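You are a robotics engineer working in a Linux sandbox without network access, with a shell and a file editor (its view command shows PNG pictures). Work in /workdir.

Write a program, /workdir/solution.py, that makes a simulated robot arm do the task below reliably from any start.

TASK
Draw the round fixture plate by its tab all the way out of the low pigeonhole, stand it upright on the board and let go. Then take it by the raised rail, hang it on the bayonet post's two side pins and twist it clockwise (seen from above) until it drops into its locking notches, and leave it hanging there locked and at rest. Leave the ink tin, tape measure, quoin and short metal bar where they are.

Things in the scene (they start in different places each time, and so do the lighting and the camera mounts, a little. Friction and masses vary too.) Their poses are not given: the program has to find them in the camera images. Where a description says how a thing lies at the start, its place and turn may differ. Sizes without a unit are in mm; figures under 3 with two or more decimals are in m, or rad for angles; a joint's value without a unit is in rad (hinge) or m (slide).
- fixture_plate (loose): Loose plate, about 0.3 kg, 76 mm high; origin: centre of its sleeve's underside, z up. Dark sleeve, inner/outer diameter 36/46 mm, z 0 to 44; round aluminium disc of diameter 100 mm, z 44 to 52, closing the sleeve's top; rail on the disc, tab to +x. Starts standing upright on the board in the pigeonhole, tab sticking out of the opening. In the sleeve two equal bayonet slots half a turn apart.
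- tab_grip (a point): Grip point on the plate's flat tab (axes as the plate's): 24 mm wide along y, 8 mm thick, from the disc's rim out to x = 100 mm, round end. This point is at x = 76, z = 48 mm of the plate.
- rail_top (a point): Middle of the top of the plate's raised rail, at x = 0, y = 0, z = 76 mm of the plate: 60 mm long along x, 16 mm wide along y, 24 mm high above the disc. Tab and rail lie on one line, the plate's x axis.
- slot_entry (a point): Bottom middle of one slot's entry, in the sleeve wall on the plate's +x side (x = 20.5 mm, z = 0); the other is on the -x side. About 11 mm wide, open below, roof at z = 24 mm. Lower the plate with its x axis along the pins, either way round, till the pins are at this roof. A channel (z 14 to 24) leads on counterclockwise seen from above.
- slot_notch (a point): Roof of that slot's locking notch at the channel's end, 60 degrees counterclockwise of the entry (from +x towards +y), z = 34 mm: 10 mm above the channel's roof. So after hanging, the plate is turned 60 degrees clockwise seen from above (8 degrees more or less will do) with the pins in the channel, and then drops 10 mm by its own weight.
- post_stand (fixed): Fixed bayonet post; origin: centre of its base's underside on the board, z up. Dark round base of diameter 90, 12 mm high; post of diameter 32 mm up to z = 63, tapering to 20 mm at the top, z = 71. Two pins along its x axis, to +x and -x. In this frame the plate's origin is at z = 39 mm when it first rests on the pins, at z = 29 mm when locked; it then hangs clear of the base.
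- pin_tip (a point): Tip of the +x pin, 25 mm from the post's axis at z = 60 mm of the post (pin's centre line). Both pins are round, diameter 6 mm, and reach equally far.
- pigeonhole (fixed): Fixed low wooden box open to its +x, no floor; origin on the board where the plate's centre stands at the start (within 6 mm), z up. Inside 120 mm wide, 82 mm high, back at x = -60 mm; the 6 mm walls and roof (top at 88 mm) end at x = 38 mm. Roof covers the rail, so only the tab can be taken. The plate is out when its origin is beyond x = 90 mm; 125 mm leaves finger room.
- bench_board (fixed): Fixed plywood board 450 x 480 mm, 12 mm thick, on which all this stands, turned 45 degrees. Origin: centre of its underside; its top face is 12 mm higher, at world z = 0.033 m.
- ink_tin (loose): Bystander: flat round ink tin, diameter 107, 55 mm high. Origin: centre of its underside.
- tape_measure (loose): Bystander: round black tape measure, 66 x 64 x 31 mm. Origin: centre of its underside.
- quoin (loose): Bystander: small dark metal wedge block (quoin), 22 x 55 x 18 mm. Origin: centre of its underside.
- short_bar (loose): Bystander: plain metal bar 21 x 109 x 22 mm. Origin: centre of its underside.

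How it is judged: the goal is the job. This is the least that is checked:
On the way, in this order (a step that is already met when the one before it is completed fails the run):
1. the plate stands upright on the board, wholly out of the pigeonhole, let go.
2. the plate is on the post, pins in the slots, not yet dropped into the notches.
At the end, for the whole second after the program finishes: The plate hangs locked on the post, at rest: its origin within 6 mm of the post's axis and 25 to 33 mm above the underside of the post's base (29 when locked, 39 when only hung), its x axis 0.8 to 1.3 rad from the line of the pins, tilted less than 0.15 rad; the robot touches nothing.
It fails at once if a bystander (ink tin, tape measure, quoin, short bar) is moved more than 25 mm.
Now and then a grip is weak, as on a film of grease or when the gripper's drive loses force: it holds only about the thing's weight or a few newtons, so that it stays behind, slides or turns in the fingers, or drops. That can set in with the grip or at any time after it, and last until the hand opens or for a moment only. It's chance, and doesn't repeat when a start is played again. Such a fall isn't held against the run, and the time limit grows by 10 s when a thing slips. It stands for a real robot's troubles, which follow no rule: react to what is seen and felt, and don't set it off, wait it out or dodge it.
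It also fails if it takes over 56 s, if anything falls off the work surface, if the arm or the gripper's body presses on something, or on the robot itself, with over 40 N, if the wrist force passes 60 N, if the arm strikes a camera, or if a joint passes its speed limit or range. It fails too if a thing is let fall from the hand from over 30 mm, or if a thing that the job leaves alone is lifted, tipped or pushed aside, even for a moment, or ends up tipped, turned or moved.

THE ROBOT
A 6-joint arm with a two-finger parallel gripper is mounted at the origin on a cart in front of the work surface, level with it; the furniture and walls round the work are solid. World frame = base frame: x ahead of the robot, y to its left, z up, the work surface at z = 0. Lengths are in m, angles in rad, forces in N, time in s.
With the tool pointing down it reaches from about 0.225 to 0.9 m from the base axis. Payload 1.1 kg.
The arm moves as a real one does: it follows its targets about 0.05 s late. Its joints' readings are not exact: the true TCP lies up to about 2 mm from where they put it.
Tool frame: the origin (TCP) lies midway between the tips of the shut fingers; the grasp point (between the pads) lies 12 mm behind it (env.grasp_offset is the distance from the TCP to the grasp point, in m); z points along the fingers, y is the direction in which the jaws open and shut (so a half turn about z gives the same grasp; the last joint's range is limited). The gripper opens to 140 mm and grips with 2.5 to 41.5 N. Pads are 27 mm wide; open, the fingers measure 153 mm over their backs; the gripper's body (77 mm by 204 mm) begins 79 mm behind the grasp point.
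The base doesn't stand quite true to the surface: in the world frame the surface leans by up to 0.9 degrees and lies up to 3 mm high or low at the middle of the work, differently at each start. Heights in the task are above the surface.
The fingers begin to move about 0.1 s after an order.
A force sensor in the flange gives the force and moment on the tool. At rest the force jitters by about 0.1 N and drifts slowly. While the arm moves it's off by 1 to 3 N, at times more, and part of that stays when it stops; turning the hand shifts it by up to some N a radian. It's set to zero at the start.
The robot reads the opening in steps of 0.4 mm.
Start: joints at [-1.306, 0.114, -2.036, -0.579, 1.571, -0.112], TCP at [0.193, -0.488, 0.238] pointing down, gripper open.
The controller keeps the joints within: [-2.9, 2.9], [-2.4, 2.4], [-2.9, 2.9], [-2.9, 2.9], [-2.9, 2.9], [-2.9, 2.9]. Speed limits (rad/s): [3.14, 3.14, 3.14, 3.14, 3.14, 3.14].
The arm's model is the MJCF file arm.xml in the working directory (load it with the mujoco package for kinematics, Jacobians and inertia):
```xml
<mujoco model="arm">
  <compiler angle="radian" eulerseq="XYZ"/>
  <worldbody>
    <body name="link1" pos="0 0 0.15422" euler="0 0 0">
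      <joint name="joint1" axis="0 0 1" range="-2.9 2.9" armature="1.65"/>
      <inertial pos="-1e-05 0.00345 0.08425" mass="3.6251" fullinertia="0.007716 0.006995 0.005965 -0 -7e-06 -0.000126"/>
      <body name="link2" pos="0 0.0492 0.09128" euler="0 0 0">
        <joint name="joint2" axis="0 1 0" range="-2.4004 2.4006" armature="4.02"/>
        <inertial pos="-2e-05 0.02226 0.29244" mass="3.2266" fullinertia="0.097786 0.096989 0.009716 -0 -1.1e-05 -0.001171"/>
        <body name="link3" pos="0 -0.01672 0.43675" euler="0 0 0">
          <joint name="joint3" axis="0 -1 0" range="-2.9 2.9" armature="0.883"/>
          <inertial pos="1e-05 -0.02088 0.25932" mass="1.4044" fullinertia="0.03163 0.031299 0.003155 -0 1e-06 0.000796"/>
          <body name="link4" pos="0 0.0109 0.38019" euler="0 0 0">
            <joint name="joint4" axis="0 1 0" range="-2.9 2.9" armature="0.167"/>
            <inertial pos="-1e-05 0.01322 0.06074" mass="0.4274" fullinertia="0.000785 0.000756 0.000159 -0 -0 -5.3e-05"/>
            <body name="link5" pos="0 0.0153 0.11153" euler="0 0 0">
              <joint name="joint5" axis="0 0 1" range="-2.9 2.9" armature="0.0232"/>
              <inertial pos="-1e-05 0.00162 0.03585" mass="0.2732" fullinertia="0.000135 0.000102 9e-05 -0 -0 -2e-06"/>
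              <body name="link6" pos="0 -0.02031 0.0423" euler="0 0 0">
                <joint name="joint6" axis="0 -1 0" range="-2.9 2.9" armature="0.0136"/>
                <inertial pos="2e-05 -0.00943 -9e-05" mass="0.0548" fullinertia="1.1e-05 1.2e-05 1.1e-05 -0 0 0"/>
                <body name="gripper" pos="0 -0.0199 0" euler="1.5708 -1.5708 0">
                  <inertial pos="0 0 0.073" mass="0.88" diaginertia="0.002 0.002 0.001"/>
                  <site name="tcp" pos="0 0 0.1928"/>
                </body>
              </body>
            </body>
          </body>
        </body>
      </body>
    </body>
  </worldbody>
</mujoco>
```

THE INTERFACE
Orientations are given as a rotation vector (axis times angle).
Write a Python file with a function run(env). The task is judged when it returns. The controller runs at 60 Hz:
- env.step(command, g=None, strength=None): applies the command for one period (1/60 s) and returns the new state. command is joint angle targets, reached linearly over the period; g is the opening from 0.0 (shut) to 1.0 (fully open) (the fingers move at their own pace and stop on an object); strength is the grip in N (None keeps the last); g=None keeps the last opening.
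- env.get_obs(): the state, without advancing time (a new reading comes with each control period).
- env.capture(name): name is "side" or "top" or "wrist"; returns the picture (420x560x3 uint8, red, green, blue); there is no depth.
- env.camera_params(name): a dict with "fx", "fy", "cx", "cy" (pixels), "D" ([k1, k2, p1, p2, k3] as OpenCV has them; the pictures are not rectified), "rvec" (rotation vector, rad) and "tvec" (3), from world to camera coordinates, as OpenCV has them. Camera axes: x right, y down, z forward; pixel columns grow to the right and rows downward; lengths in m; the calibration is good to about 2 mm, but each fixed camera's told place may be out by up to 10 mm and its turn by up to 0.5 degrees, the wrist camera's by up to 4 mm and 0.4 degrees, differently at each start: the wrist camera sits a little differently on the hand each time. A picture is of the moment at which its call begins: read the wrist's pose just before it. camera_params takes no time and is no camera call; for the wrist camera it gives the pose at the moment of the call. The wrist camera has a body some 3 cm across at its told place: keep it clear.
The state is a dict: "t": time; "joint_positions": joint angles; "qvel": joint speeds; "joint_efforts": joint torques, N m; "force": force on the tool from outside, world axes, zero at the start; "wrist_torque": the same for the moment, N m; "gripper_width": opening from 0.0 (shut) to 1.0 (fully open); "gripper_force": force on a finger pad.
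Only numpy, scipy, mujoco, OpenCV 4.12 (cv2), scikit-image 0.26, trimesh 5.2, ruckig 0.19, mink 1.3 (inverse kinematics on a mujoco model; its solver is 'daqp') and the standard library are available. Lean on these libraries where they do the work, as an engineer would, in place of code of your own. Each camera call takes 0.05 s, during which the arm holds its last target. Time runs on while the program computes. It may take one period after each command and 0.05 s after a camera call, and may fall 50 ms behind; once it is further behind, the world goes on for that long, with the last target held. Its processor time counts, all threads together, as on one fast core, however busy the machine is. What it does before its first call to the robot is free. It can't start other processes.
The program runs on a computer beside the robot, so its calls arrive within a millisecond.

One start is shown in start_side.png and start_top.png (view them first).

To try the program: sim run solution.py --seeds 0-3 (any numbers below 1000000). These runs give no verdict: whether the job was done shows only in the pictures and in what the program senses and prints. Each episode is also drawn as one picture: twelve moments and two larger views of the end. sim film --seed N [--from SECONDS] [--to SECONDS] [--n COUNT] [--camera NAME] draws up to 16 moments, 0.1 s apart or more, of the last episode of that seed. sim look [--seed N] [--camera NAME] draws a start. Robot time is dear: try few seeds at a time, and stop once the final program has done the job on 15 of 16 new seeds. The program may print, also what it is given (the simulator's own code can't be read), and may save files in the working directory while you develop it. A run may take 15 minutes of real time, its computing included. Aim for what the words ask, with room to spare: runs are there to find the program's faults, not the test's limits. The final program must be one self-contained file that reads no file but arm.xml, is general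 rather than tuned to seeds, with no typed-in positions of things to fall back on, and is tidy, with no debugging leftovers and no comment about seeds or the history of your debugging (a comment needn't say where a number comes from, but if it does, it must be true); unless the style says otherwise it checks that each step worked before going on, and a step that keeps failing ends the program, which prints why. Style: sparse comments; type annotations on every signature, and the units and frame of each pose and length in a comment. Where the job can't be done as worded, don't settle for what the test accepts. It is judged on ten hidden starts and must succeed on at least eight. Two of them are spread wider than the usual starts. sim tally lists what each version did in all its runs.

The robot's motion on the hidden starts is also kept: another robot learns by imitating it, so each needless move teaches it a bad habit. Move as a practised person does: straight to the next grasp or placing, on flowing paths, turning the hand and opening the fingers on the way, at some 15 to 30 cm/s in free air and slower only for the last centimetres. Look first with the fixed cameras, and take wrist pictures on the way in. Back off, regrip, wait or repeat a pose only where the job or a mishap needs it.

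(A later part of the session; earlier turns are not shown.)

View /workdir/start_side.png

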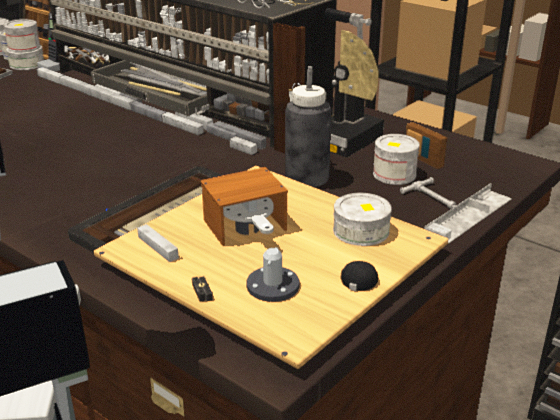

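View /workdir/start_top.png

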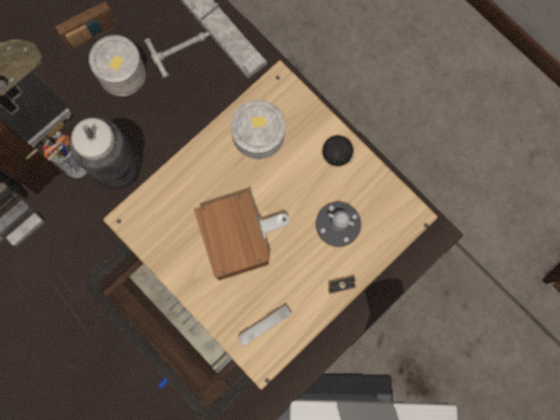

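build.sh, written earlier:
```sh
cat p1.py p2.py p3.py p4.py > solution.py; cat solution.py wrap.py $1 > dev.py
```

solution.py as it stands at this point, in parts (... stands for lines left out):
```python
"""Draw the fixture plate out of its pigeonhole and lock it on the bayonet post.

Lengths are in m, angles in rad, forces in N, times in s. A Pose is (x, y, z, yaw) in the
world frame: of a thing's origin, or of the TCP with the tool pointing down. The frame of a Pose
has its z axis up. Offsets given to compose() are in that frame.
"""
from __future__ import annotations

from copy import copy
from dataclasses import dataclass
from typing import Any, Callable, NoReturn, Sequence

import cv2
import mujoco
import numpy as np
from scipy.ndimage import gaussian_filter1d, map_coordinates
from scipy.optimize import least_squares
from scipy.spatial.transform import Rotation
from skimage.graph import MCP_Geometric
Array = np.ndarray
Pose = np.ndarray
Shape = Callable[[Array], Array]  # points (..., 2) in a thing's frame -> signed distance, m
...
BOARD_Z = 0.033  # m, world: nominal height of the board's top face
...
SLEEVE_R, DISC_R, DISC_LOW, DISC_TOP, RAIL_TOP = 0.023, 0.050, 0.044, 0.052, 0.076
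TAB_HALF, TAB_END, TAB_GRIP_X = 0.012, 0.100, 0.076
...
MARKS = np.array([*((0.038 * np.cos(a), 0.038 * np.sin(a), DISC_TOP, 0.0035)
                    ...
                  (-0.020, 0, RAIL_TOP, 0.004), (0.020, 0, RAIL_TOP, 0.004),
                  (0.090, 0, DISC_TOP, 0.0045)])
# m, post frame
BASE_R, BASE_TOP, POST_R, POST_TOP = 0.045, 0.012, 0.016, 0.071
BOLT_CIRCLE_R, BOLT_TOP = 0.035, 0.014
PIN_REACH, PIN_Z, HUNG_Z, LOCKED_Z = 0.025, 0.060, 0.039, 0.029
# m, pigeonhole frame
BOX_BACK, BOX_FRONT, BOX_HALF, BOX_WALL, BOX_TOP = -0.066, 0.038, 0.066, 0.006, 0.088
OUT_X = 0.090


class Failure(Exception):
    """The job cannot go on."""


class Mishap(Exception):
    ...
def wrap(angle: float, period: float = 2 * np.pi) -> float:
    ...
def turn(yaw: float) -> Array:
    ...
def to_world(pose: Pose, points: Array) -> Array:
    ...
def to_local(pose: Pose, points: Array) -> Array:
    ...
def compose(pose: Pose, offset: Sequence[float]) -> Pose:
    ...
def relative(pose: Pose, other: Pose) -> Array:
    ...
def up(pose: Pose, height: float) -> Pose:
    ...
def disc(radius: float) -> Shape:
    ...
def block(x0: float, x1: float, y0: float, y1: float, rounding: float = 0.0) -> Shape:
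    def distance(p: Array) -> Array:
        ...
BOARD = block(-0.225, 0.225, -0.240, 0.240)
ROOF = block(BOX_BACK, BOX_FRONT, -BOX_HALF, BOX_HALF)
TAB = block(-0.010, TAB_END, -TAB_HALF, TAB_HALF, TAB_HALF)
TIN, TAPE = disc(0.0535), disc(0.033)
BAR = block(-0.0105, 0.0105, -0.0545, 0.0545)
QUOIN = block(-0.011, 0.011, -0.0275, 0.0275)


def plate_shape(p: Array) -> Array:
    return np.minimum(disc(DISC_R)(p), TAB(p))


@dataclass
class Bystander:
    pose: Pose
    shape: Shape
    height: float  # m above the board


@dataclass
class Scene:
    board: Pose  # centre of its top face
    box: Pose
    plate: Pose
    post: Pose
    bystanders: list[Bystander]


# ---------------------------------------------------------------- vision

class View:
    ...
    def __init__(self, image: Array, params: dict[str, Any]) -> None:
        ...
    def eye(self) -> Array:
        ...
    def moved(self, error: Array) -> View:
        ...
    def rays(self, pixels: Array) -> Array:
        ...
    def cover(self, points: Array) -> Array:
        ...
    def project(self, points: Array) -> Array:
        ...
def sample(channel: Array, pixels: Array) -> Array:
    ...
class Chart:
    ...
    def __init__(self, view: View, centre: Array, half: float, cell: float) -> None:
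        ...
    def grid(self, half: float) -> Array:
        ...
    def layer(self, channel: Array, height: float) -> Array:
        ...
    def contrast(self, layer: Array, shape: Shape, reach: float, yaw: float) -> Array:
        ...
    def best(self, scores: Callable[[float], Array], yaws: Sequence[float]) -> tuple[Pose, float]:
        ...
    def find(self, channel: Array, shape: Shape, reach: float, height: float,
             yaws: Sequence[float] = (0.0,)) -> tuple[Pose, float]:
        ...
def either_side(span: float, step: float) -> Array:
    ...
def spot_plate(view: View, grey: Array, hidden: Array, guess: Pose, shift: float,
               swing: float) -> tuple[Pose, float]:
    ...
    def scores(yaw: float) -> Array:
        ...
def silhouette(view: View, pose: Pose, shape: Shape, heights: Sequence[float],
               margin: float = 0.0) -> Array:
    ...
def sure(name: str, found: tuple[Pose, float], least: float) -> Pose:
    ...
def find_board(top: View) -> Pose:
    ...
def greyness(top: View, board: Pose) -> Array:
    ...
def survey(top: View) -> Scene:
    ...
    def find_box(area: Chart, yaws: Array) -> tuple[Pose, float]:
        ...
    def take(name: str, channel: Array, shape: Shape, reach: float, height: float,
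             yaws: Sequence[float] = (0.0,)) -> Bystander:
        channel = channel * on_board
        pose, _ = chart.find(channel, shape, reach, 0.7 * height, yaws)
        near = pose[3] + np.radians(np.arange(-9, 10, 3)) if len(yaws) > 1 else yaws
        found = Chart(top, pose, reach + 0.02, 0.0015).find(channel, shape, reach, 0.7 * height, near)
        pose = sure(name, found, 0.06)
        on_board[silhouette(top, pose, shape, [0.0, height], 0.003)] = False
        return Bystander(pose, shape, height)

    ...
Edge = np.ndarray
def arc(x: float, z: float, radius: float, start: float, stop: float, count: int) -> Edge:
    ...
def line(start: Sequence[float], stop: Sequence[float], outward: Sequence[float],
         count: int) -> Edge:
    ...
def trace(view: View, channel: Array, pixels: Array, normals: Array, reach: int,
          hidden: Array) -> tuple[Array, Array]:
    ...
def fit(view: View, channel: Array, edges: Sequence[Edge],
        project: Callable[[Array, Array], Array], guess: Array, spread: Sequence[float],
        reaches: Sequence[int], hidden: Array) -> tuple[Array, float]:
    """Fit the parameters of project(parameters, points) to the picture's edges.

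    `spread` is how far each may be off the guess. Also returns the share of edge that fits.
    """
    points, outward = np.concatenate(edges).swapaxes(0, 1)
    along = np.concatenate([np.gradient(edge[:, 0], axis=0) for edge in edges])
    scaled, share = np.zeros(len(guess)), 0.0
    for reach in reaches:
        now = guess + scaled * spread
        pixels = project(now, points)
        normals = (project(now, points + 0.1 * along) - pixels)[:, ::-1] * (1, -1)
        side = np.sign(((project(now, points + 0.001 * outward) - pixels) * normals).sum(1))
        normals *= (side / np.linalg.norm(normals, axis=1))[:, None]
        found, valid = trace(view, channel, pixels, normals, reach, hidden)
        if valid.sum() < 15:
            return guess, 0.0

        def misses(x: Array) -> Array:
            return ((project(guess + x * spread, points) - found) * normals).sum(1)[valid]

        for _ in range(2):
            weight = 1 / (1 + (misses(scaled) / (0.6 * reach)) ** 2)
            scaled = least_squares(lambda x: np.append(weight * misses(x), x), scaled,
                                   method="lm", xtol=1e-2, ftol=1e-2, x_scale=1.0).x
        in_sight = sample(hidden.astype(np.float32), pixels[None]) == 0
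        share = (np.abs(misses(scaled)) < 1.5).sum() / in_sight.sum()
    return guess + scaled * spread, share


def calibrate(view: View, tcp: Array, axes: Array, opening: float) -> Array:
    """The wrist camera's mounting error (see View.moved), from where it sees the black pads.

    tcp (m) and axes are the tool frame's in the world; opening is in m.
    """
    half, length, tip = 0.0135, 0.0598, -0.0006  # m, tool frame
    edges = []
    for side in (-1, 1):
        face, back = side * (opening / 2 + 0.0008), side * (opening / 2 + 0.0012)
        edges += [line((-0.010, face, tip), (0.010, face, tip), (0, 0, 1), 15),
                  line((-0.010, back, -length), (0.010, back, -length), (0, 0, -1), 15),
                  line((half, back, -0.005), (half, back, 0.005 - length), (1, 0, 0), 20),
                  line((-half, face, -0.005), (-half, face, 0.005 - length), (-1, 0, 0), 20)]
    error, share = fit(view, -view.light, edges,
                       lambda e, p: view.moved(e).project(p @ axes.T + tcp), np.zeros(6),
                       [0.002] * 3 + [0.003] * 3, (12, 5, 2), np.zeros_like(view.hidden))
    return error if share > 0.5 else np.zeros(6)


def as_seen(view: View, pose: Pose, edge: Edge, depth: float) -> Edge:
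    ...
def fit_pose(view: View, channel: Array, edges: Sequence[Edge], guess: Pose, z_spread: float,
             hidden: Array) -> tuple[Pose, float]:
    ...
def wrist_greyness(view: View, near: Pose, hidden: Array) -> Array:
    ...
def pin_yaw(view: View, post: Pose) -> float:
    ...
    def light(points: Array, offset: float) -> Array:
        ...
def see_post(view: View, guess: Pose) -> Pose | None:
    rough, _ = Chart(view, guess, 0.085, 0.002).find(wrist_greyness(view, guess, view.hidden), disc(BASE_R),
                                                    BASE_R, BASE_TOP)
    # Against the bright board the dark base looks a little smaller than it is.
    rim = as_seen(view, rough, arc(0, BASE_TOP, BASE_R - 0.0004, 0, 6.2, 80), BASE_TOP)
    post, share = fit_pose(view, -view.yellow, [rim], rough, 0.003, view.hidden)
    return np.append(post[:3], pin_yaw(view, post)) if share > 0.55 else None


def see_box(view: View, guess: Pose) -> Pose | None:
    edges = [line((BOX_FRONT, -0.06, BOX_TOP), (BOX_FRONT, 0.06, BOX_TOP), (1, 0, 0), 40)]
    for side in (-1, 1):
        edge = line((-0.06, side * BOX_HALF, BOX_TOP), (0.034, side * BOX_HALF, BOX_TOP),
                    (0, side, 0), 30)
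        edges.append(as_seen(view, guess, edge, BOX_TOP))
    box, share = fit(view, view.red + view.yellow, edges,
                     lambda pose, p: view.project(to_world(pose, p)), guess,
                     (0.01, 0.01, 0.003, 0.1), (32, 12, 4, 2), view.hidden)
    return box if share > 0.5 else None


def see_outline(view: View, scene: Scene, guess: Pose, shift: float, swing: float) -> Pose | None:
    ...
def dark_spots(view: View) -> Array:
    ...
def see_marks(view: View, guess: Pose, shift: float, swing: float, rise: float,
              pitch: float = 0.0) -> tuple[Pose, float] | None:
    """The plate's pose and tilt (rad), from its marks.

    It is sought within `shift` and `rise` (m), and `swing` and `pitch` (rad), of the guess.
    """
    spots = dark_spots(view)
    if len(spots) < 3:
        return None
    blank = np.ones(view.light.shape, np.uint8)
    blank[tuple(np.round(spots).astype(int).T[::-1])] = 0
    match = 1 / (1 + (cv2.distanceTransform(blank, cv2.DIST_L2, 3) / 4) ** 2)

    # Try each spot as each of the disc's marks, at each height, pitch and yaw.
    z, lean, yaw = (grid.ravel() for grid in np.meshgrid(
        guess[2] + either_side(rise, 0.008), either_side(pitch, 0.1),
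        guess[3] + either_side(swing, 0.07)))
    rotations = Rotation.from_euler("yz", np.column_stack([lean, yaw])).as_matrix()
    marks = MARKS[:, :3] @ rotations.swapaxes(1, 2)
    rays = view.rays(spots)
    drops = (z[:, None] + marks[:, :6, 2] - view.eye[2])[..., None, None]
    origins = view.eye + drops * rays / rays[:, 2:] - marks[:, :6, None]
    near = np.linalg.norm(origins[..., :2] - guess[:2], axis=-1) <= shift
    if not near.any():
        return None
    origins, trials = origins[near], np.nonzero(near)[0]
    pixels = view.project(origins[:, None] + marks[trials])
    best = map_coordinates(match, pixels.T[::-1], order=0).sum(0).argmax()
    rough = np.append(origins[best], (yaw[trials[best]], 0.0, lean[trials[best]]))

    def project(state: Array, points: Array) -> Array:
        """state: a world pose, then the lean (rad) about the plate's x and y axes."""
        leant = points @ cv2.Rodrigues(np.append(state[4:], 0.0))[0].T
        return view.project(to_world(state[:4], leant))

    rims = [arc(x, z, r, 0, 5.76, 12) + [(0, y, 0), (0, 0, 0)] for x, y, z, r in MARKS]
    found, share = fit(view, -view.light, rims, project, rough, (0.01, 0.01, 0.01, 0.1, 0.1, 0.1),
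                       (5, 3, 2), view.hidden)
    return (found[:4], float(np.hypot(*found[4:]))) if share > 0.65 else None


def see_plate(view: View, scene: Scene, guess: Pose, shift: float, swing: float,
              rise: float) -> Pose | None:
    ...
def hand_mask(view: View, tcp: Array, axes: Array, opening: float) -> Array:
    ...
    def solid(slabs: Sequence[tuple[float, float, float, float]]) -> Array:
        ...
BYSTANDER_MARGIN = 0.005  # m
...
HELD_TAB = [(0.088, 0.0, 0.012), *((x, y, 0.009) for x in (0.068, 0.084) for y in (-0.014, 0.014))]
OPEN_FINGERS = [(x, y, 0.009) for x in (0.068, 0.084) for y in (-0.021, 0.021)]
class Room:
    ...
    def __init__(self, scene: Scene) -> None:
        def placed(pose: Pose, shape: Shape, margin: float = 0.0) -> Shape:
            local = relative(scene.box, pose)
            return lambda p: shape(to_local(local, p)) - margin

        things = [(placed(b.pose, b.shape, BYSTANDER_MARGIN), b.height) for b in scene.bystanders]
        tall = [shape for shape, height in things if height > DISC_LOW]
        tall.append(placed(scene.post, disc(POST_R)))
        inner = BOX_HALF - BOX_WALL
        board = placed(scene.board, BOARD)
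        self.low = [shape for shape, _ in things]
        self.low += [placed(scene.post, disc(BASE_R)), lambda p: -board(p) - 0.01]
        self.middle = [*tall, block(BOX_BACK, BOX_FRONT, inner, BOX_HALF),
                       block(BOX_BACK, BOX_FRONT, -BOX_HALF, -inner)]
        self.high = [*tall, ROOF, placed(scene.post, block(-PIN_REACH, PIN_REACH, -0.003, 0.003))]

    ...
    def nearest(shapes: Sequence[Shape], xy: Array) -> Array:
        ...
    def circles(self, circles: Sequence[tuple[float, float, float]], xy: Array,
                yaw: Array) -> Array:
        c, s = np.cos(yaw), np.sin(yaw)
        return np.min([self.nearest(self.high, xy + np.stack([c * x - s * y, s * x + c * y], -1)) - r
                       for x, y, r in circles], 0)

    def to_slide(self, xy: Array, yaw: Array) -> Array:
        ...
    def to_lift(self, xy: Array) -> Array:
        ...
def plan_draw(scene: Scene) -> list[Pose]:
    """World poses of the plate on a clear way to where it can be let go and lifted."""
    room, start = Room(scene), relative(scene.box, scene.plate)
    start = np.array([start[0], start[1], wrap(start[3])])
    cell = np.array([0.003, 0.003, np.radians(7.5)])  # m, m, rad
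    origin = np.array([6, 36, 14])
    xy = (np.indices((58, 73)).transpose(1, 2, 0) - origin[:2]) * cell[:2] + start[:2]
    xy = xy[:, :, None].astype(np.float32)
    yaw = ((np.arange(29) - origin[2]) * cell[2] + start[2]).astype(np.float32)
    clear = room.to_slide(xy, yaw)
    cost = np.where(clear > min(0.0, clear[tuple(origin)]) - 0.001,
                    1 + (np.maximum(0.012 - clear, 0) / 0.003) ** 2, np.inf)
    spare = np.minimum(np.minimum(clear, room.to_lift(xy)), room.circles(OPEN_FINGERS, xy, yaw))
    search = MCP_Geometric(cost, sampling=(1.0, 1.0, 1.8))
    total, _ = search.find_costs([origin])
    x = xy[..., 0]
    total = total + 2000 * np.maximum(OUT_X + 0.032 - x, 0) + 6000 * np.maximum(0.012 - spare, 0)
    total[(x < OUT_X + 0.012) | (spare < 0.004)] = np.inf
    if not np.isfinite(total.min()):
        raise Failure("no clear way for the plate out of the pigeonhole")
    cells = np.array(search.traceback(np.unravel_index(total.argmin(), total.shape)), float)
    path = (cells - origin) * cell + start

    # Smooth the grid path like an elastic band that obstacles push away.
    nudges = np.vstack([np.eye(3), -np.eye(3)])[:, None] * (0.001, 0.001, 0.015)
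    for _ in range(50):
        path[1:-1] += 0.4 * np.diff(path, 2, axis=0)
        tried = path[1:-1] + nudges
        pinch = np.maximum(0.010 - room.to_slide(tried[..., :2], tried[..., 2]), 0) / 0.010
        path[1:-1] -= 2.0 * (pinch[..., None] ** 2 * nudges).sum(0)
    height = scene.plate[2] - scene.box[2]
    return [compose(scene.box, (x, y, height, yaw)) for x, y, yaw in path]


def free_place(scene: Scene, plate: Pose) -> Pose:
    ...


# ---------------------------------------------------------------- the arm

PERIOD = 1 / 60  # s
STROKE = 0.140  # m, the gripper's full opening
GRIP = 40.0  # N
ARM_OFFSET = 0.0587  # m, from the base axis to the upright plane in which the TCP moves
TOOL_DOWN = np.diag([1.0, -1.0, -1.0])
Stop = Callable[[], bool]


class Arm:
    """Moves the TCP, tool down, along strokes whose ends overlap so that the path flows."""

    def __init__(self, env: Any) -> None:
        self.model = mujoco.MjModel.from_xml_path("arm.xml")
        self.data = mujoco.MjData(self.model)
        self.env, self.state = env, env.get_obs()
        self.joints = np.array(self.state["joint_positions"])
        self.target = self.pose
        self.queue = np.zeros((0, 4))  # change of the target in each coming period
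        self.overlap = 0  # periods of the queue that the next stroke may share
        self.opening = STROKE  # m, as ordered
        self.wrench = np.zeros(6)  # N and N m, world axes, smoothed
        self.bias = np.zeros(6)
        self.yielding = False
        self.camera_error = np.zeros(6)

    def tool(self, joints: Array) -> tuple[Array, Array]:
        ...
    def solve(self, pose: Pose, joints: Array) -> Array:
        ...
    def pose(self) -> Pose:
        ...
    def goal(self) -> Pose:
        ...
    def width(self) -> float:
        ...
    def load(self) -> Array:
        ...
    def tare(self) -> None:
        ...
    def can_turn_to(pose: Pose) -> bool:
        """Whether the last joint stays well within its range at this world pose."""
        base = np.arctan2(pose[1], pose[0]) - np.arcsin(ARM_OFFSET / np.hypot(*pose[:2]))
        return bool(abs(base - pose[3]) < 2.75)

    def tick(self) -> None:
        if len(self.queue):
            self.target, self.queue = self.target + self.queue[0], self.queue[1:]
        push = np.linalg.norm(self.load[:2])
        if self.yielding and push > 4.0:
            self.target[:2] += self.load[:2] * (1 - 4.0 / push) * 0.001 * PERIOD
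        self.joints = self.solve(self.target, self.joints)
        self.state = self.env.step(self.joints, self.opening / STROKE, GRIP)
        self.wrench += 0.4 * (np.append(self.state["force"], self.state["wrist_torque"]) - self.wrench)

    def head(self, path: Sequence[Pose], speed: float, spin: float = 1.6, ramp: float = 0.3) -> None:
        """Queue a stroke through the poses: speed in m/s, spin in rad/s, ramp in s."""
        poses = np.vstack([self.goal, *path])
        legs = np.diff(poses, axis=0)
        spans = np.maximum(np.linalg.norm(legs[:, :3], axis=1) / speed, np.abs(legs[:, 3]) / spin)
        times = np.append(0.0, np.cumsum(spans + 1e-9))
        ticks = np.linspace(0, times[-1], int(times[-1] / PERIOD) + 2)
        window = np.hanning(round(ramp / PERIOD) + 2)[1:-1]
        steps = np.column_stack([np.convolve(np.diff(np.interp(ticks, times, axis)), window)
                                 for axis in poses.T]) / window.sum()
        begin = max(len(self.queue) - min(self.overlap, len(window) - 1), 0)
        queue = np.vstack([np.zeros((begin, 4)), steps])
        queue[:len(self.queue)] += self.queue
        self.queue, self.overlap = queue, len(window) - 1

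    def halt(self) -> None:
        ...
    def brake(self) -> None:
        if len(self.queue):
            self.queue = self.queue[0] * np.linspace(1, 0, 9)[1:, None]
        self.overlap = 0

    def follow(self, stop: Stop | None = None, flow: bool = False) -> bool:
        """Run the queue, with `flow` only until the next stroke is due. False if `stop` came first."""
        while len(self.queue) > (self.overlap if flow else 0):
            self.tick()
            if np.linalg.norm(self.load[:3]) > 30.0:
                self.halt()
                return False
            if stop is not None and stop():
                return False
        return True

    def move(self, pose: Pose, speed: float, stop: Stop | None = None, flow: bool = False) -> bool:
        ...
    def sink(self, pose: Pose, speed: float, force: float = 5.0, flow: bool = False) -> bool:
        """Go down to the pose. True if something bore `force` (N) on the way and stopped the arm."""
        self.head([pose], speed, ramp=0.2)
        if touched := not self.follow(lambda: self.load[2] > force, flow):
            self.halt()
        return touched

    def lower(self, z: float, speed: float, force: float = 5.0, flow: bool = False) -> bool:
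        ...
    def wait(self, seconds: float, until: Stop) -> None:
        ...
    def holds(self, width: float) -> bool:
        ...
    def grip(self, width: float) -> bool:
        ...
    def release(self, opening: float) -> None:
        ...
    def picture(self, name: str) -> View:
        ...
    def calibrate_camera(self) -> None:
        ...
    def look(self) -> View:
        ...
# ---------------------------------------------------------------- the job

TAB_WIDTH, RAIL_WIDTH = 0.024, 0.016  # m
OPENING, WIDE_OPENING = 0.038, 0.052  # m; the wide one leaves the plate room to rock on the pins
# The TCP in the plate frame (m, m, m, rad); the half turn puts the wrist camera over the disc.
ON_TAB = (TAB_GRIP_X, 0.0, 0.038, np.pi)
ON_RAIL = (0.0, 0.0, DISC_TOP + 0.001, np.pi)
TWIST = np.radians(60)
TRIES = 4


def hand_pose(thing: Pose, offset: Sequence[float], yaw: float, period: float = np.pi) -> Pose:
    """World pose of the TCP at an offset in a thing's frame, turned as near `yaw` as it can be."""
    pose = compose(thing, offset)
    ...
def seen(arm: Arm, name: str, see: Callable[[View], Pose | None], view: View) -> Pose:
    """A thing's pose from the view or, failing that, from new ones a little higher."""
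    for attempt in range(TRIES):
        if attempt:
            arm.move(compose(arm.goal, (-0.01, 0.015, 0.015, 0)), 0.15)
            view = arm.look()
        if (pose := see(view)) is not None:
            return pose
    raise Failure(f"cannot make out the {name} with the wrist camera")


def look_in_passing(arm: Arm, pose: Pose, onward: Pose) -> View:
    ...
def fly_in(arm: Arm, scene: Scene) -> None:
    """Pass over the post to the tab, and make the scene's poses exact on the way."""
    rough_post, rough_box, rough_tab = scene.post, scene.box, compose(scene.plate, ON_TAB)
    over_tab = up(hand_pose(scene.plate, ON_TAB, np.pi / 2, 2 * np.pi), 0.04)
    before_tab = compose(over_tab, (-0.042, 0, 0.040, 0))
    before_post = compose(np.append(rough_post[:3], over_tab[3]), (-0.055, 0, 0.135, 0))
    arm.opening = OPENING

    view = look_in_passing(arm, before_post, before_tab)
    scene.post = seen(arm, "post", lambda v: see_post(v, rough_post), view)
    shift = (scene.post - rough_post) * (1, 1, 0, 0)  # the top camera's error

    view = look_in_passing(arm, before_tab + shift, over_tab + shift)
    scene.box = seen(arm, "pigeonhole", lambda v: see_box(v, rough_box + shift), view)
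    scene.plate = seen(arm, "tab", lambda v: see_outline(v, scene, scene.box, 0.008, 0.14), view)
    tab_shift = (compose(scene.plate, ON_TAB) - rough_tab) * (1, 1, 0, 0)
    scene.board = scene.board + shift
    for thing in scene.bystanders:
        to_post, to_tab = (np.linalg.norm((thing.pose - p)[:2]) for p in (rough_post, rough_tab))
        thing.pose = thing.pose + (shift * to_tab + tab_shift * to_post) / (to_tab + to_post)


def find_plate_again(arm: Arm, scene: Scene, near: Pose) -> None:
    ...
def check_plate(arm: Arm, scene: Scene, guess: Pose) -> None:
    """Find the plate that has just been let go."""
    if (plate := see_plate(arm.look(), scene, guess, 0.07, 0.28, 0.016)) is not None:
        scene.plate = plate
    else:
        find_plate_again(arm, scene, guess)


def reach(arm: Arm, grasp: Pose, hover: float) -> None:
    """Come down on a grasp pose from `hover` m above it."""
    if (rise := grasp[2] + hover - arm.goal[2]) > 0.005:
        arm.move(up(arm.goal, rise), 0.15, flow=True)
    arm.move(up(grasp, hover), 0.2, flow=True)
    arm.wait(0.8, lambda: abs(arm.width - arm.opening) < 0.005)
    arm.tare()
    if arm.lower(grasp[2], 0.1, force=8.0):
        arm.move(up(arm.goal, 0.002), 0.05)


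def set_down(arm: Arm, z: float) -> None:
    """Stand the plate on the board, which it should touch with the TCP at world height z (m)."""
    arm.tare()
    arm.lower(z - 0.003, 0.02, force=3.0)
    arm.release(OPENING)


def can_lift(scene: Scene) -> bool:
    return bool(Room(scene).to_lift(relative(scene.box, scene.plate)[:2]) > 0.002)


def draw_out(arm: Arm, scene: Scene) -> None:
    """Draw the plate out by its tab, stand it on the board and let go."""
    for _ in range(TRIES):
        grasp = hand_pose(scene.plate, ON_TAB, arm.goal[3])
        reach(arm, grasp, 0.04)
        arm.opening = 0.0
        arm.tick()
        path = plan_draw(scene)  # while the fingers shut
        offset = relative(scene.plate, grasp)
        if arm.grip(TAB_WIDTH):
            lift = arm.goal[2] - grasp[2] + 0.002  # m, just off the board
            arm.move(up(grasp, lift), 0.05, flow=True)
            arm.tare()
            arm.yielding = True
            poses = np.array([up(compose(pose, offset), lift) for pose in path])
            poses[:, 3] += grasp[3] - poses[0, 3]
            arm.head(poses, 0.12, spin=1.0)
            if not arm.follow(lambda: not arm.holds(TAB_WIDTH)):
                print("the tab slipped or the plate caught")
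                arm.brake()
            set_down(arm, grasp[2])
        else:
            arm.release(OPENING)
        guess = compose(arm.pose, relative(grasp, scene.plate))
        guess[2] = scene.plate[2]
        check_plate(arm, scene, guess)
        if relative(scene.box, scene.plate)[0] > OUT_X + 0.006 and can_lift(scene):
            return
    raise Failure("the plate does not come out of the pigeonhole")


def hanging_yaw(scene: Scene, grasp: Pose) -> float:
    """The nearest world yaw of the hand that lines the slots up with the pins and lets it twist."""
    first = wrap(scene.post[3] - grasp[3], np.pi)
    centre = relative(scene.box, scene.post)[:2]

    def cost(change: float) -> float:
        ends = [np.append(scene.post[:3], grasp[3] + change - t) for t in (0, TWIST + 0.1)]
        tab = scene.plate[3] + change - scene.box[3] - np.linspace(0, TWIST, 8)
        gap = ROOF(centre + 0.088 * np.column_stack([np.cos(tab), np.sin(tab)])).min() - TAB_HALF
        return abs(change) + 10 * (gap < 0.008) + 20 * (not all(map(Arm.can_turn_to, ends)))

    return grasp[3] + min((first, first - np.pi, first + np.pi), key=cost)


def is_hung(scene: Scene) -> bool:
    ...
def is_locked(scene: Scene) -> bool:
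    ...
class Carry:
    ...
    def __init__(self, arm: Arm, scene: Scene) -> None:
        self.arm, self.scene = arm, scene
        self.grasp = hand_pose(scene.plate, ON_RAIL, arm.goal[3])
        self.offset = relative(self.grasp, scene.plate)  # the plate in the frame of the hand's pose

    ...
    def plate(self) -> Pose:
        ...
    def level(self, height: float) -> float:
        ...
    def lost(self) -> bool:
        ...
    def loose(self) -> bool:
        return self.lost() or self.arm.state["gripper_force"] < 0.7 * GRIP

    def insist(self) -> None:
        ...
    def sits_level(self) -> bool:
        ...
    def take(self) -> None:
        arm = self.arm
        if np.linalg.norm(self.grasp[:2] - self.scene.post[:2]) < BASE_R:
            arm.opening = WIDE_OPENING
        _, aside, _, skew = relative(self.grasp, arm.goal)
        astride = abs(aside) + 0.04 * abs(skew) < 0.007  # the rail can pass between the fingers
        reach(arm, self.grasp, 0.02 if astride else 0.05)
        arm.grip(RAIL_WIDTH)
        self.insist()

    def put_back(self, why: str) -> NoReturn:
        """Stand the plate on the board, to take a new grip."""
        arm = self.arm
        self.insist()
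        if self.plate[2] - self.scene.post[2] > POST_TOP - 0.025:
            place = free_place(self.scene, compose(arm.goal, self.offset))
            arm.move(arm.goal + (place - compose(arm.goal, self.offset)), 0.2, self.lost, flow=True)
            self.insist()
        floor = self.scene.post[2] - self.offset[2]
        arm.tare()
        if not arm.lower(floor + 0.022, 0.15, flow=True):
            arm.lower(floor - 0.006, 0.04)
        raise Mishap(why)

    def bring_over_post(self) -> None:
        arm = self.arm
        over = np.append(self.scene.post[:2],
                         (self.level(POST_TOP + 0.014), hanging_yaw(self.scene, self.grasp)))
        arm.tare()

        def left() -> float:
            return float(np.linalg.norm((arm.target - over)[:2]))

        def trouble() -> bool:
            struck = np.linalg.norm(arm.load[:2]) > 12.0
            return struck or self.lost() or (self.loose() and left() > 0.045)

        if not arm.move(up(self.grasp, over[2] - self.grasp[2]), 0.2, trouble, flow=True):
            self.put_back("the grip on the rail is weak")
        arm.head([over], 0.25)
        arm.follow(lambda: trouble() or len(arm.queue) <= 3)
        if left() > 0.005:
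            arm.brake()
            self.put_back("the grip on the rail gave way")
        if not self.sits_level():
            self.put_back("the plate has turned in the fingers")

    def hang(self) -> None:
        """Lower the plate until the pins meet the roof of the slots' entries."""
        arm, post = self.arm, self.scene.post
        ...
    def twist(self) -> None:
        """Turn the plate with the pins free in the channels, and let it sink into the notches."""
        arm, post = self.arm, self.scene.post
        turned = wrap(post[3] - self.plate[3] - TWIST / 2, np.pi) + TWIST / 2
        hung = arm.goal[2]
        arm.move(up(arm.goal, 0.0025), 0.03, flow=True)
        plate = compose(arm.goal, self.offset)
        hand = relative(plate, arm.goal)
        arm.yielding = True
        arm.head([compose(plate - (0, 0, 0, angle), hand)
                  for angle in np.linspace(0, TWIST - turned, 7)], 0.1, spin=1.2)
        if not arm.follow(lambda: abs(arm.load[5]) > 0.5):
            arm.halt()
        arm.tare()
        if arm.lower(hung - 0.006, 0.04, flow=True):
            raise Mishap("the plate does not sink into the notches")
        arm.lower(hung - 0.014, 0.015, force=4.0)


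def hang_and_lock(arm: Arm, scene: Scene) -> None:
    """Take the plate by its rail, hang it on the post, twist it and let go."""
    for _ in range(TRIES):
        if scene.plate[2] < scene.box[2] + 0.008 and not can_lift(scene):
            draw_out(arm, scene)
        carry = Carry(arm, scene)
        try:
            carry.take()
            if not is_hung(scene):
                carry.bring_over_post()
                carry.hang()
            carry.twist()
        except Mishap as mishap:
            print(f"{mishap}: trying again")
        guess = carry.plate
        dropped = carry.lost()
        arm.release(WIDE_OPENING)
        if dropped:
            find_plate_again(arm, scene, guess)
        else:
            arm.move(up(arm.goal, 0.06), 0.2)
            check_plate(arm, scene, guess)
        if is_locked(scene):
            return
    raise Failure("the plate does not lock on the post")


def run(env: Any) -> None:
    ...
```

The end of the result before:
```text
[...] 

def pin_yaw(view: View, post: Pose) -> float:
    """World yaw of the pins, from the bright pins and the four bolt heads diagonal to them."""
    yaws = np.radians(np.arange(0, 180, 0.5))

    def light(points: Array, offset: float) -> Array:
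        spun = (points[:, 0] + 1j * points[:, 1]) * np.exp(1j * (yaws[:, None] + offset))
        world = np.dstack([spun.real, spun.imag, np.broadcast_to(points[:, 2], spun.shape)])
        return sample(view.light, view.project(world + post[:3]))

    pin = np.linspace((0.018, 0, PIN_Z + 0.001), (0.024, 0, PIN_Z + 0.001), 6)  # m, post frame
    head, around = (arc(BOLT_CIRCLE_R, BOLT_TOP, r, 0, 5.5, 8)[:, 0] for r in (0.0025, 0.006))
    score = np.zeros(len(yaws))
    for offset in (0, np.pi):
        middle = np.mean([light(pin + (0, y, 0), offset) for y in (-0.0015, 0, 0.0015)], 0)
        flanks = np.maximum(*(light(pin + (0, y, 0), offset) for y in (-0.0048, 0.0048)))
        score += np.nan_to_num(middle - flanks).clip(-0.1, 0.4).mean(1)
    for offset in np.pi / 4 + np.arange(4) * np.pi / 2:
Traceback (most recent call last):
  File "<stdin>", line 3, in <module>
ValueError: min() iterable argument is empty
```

```bash
cd /workdir; python3 - <<'E'
def rep(a,b):
    global s
    assert a in s, a
    s=s.replace(a,b)
s=open('p4.py').read()
rep("guess, 0.04, 0.21, 0.016))","guess, 0.07, 0.28, 0.016))")
rep('''    arm.move(up(grasp, hover), 0.2, flow=True)
''','''    if (rise := grasp[2] + hover - arm.goal[2]) > 0.005:
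        arm.move(up(arm.goal, rise), 0.15, flow=True)
    arm.move(up(grasp, hover), 0.2, flow=True)
''')
rep('''        if (rise := self.grasp[2] + 0.018 - arm.goal[2]) > 0:
            arm.move(up(arm.goal, rise), 0.15, flow=True)
        far = np.linalg.norm(relative(self.grasp, arm.goal)[[1, 3]] * (1, 0.04)) > 0.007
        reach(arm, self.grasp, 0.05 if far else 0.018)
''','''        _, aside, _, skew = relative(self.grasp, arm.goal)
        astride = abs(aside) + 0.04 * abs(skew) < 0.007  # the rail can pass between the fingers
        reach(arm, self.grasp, 0.02 if astride else 0.05)
''')
rep('< GRIP / 3','< 0.7 * GRIP')
a=s.index("        def trouble()"); b=s.index("        if not self.sits_level():\n            self.put_back")
s=s[:a]+'''        def left() -> float:
            return float(np.linalg.norm((arm.target - over)[:2]))  # m, world xy

        def trouble() -> bool:
            struck = np.linalg.norm(arm.load[:2]) > 12.0
            return struck or self.lost() or (self.loose() and left() > 0.045)

        if not arm.move(up(self.grasp, over[2] - self.grasp[2]), 0.2, trouble, flow=True):
            self.put_back("the grip on the rail is weak")
        arm.head([over], 0.25)
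        arm.follow(lambda: trouble() or len(arm.queue) <= 3)
        if left() > 0.005:
            arm.brake()
            self.put_back("the grip on the rail gave way")
'''+s[b:]
rep('''    for _ in range(TRIES):
        carry = Carry''','''    for _ in range(TRIES):
        if scene.plate[2] < scene.box[2] + 0.008 and not can_lift(scene):
            draw_out(arm, scene)
        carry = Carry''')
a=s.index("def is_out"); b=s.index("def draw_out")
s=s[:a]+'''def can_lift(scene: Scene) -> bool:
    return bool(Room(scene).to_lift(relative(scene.box, scene.plate)[:2]) > 0.002)


'''+s[b:]
rep("if is_out(scene):","if relative(scene.box, scene.plate)[0] > OUT_X + 0.006 and can_lift(scene):")
rep('''        return abs(np.arctan2(pose[1], pose[0]) - 0.12 - pose[3]) < 2.75''','''        """Whether the last joint stays well within its range at this world pose."""
        base = np.arctan2(pose[1], pose[0]) - np.arcsin(ARM_OFFSET / np.hypot(*pose[:2]))
        return bool(abs(base - pose[3]) < 2.75)''')
rep("TOOL_DOWN = ","ARM_OFFSET = 0.0587  # m, from the base axis to the upright plane in which the TCP moves\nTOOL_DOWN = ")
rep('''        self.queue = self.queue[:1] * np.linspace(1, 0, 9)[1:, None] if len(self.queue) else self.queue
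''','''        if len(self.queue):
            self.queue = self.queue[0] * np.linspace(1, 0, 9)[1:, None]
''')
rep('''    for _ in range(TRIES):
        if (pose := see(view)) is not None:
            return pose
        arm.brake()
        arm.move(compose(arm.goal, (-0.01, 0.015, 0.015, 0)), 0.15)
        view = arm.look()
''','''    for attempt in range(TRIES):
        if attempt:
            arm.move(compose(arm.goal, (-0.01, 0.015, 0.015, 0)), 0.15)
            view = arm.look()
        if (pose := see(view)) is not None:
            return pose
''')
rep('''            arm.move(up(grasp, 0.002), 0.05, flow=True)
            arm.tare()''','''            lift = arm.goal[2] - grasp[2] + 0.002  # m, world z: just off the board
            arm.move(up(grasp, lift), 0.05, flow=True)
            arm.tare()''')
rep("up(compose(pose, offset), 0.002)","up(compose(pose, offset), lift)")
rep('''        self.wrench += 0.4 * (np.append(self.state["force"], self.state["wrist_torque"]) - self.wrench)''','''        reading = np.append(self.state["force"], self.state["wrist_torque"])
        self.wrench += 0.4 * (reading - self.wrench)''')
rep("spin: float = 1.6, ramp: float = 0.3)","spin: float = 1.6,\n             ramp: float = 0.3)")
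rep("through the poses: speed","through world poses: speed")
rep("only until the next stroke is due. False if `stop` came first.","only until the next stroke is due. False if cut short.")
rep("Go down to the pose. True if something bore `force` (N) on the way and stopped the arm.","Go down to the world pose. True if something bore `force` (N) and stopped the arm.")
rep("self.target = self.pose\n        self.queue = np.zeros((0, 4))  # change","self.target = self.pose  # m and rad, world\n        self.queue = np.zeros((0, 4))  # change")
rep("self.yielding = False\n        self.camera","self.yielding = False  # whether the hand gives way to sideways forces\n        self.camera")
rep("(1, 1, 0, 0)  # the top camera's error","(1, 1, 0, 0)  # m, world: the top camera's error")
rep("  # the plate in the frame of the hand's pose","  # m and rad: the plate, hand's frame")
rep("        self.grasp = hand_pose(scene.plate, ON_RAIL, arm.goal[3])\n","        self.grasp = hand_pose(scene.plate, ON_RAIL, arm.goal[3])  # m and rad, world\n")
rep("        offset = relative(scene.plate, grasp)\n","        offset = relative(scene.plate, grasp)  # m and rad: the hand, plate frame\n")
rep("        hung = arm.goal[2]\n","        hung = arm.goal[2]  # m, world z of the TCP\n")
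rep("        floor = self.scene.post[2] - self.offset[2]\n","        floor = self.level(0.0)  # m, world z of the TCP\n")
rep("    centre = relative(scene.box, scene.post)[:2]\n","    centre = relative(scene.box, scene.post)[:2]  # m, pigeonhole frame\n")
rep("    over_tab = up(","    # World poses of the hand; the offsets are in m, in its own frame.\n    over_tab = up(")
rep("TWIST = np.radians(60)","TWIST = np.radians(60)  # rad, clockwise seen from above")
rep("Come down on a grasp pose","Come down on a world grasp pose")
open('p4.py','w').write(s)
s=open('p1.py').read()
rep("0.066, 0.006, 0.088\n","0.066, 0.006, 0.088\nOUT_X = 0.090\n")
rep('''tool pointing down.
''','''tool pointing down. The frame of a
Pose, the hand's too, has its z axis up.
''')
rep('''        found = Chart(top, pose, reach + 0.02, 0.0015).find(channel, shape, reach, 0.7 * height, near)
        pose = sure(name, found, 0.06)''','''        close = Chart(top, pose, reach + 0.02, 0.0015)
        pose = sure(name, close.find(channel, shape, reach, 0.7 * height, near), 0.06)''')
rep("class Bystander:\n    pose: Pose\n","class Bystander:\n    pose: Pose  # m and rad, world\n")
rep("class Scene:\n",'class Scene:\n    """World poses, m and rad."""\n\n')
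open('p1.py','w').write(s)
s=open('p2.py').read()
a=s.index("    rough, _ = Chart(view, guess, 0.085"); b=s.index("    # Against the bright")
s=s[:a]+'''    """The post's world pose, from a wrist view and a guess good to about 0.03 m."""
    grey = wrist_greyness(view, guess, view.hidden)
    rough, _ = Chart(view, guess, 0.085, 0.002).find(grey, disc(BASE_R), BASE_R, BASE_TOP)
'''+s[b:]
rep("def see_box(view: View, guess: Pose) -> Pose | None:\n",'def see_box(view: View, guess: Pose) -> Pose | None:\n    """The pigeonhole\'s world pose, from the edges of its roof."""\n')
rep("    return error if share > 0.5 else np.zeros(6)\n",'''    if share < 0.5:
        print("cannot make out the pads: using the wrist camera's told pose")
        return np.zeros(6)
    return error
''')
rep("/ in_sight.sum()","/ max(in_sight.sum(), valid.sum())")
rep("The plate's pose and tilt","The plate's world pose and tilt")
open('p2.py','w').write(s)
s=open('p3.py').read()
rep('''        return np.min([self.nearest(self.high, xy + np.stack([c * x - s * y, s * x + c * y], -1)) - r
                       for x, y, r in circles], 0)''','''        return np.min([self.nearest(self.high, xy + np.stack([c * x - s * y, s * x + c * y], -1))
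                       - radius for x, y, radius in circles], 0)''')
rep("        self.low = [","        # What the sleeve can meet, what the disc can, and what the tab and fingers can.\n        self.low = [")
rep("  # m, m, rad\n","  # m, m, rad; pigeonhole frame\n")
open('p3.py','w').write(s)
E
sh build.sh fault.py; awk 'length>100{print FILENAME":"FNR": "length}' solution.py
python3 - <<'E'
exec(open('/workdir/lib.py').read())
_g=gaussian_filter1d; M=[]
def gaussian_filter1d(a,*k,**kw):
    r=_g(a,*k,**kw)
    if r.shape==(360,): i=r.argmax(); M.append(r[i]-np.roll(r,-i)[160:200].max())
    return r
for f in sorted(glob.glob('d/r_*.pk')):
    d,sc,V=load(f[4:-3]); see_post(V[2],sc.post)
print(np.array(M))
E
sed -i "s/^_F=.*/_F={(.494,.072):('draw_out','follow',25,24,25.5),(.569,.044):('bring_over_post','follow',18,12,17.5),(.427,.072):('twist','follow',20,25,19)}/" fault.py; sh build.sh fault.py; sim run dev.py --seeds 100,105,106 | grep -v 'printed'| sed 's/(forces smoothed.*limit)//'
```

```text
[0.81 0.84 0.8  0.81 0.74 0.86 0.88 0.87 0.75 0.78 0.89 0.8  0.8  0.81 0.33 0.86]
seed 100: ran (18.33 s, 0.42 s of it while the program computed)
  peaks : {'wrist_N': 4.8, 'joint_speed': 0.63}
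      2.50 see_post [493.9  72.3  34.5 142.5] 1.00
      3.68 see_box [519.7 384.7  34.5 251.1] 0.94
      3.68 see_outline [519.6 381.6  34.5 253.8] 1.00
    INJECT draw_out follow 25.5 5.3083
    the tab slipped or the plate caught
      6.78 see_marks [506.  343.5  33.7 253.7] tilt 0.010 share 1.00 rel post [ 155.5 -222.5   -0.8  111.2]
      9.88 see_marks [481.8 267.8  34.2 253.5] tilt 0.009 share 1.00 rel post [ 128.6 -147.7   -0.3  111. ]
      12.80 see_marks [493.3  73.1 120.7 321.5] tilt 0.002 share 1.00 rel post [  0.9  -0.3  86.2 179. ]
      16.98 see_marks [495.2  73.1  63.2 264.1] tilt 0.124 share 1.00 rel post [ -0.5  -1.5  28.7 121.6]
    done: the plate hangs locked on the post
    id 0.5150
seed 105: ran (15.22 s, 0.59 s of it while the program computed)
  peaks : {'wrist_N': 4.54, 'joint_speed': 0.27}
      2.81 see_post [569.5  43.9  36.2  40. ] 1.00
      4.11 see_box [505.6 408.4  38.3 269.8] 0.97
      4.11 see_outline [503.2 409.8  38.2 270.4] 1.00
      7.13 see_marks [507.1 286.7  37.4 270.3] tilt 0.011 share 0.94 rel post [108.3 226.1   1.3 230.3]
    INJECT bring_over_post follow 17.5 9.3
    the grip on the rail gave way: trying again
      12.23 see_marks None 0.32
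      12.73 see_marks None 0.27
      13.31 see_marks None 0.31
      13.88 see_marks None 0.29
    stopped: cannot make out the plate standing upright with the wrist camera
    id 0.5193
seed 106: ran (14.65 s, 0.32 s of it while the program computed)
  peaks : {'wrist_N': 10.46, 'joint_speed': 0.5}
      2.45 see_post [426.8  71.6  32.2 105.5] 1.00
      3.52 see_box [472.6 359.   36.3 268.4] 0.87
      3.52 see_outline [469.8 356.4  36.2 266.7] 0.97
      6.58 see_marks [471.6 237.   34.8 266.3] tilt 0.009 share 1.00 rel post [147.3 -87.4   2.7 160.8]
      9.38 see_marks [426.4  72.4 118.1 284.9] tilt 0.007 share 1.00 rel post [  0.8   0.2  86.  179.4]
    INJECT twist follow 19 11.1
      13.30 see_marks [427.9  72.2  61.8 227.3] tilt 0.137 share 1.00 rel post [  0.3  -1.2  29.6 121.8]
    done: the plate hangs locked on the post
    id 0.4613
seed 100 drawn, picture: /workdir/pics/film_32_100.png
seed 105 drawn, picture: /workdir/pics/film_32_105.png
seed 106 drawn, picture: /workdir/pics/film_32_106.png
3 run
```

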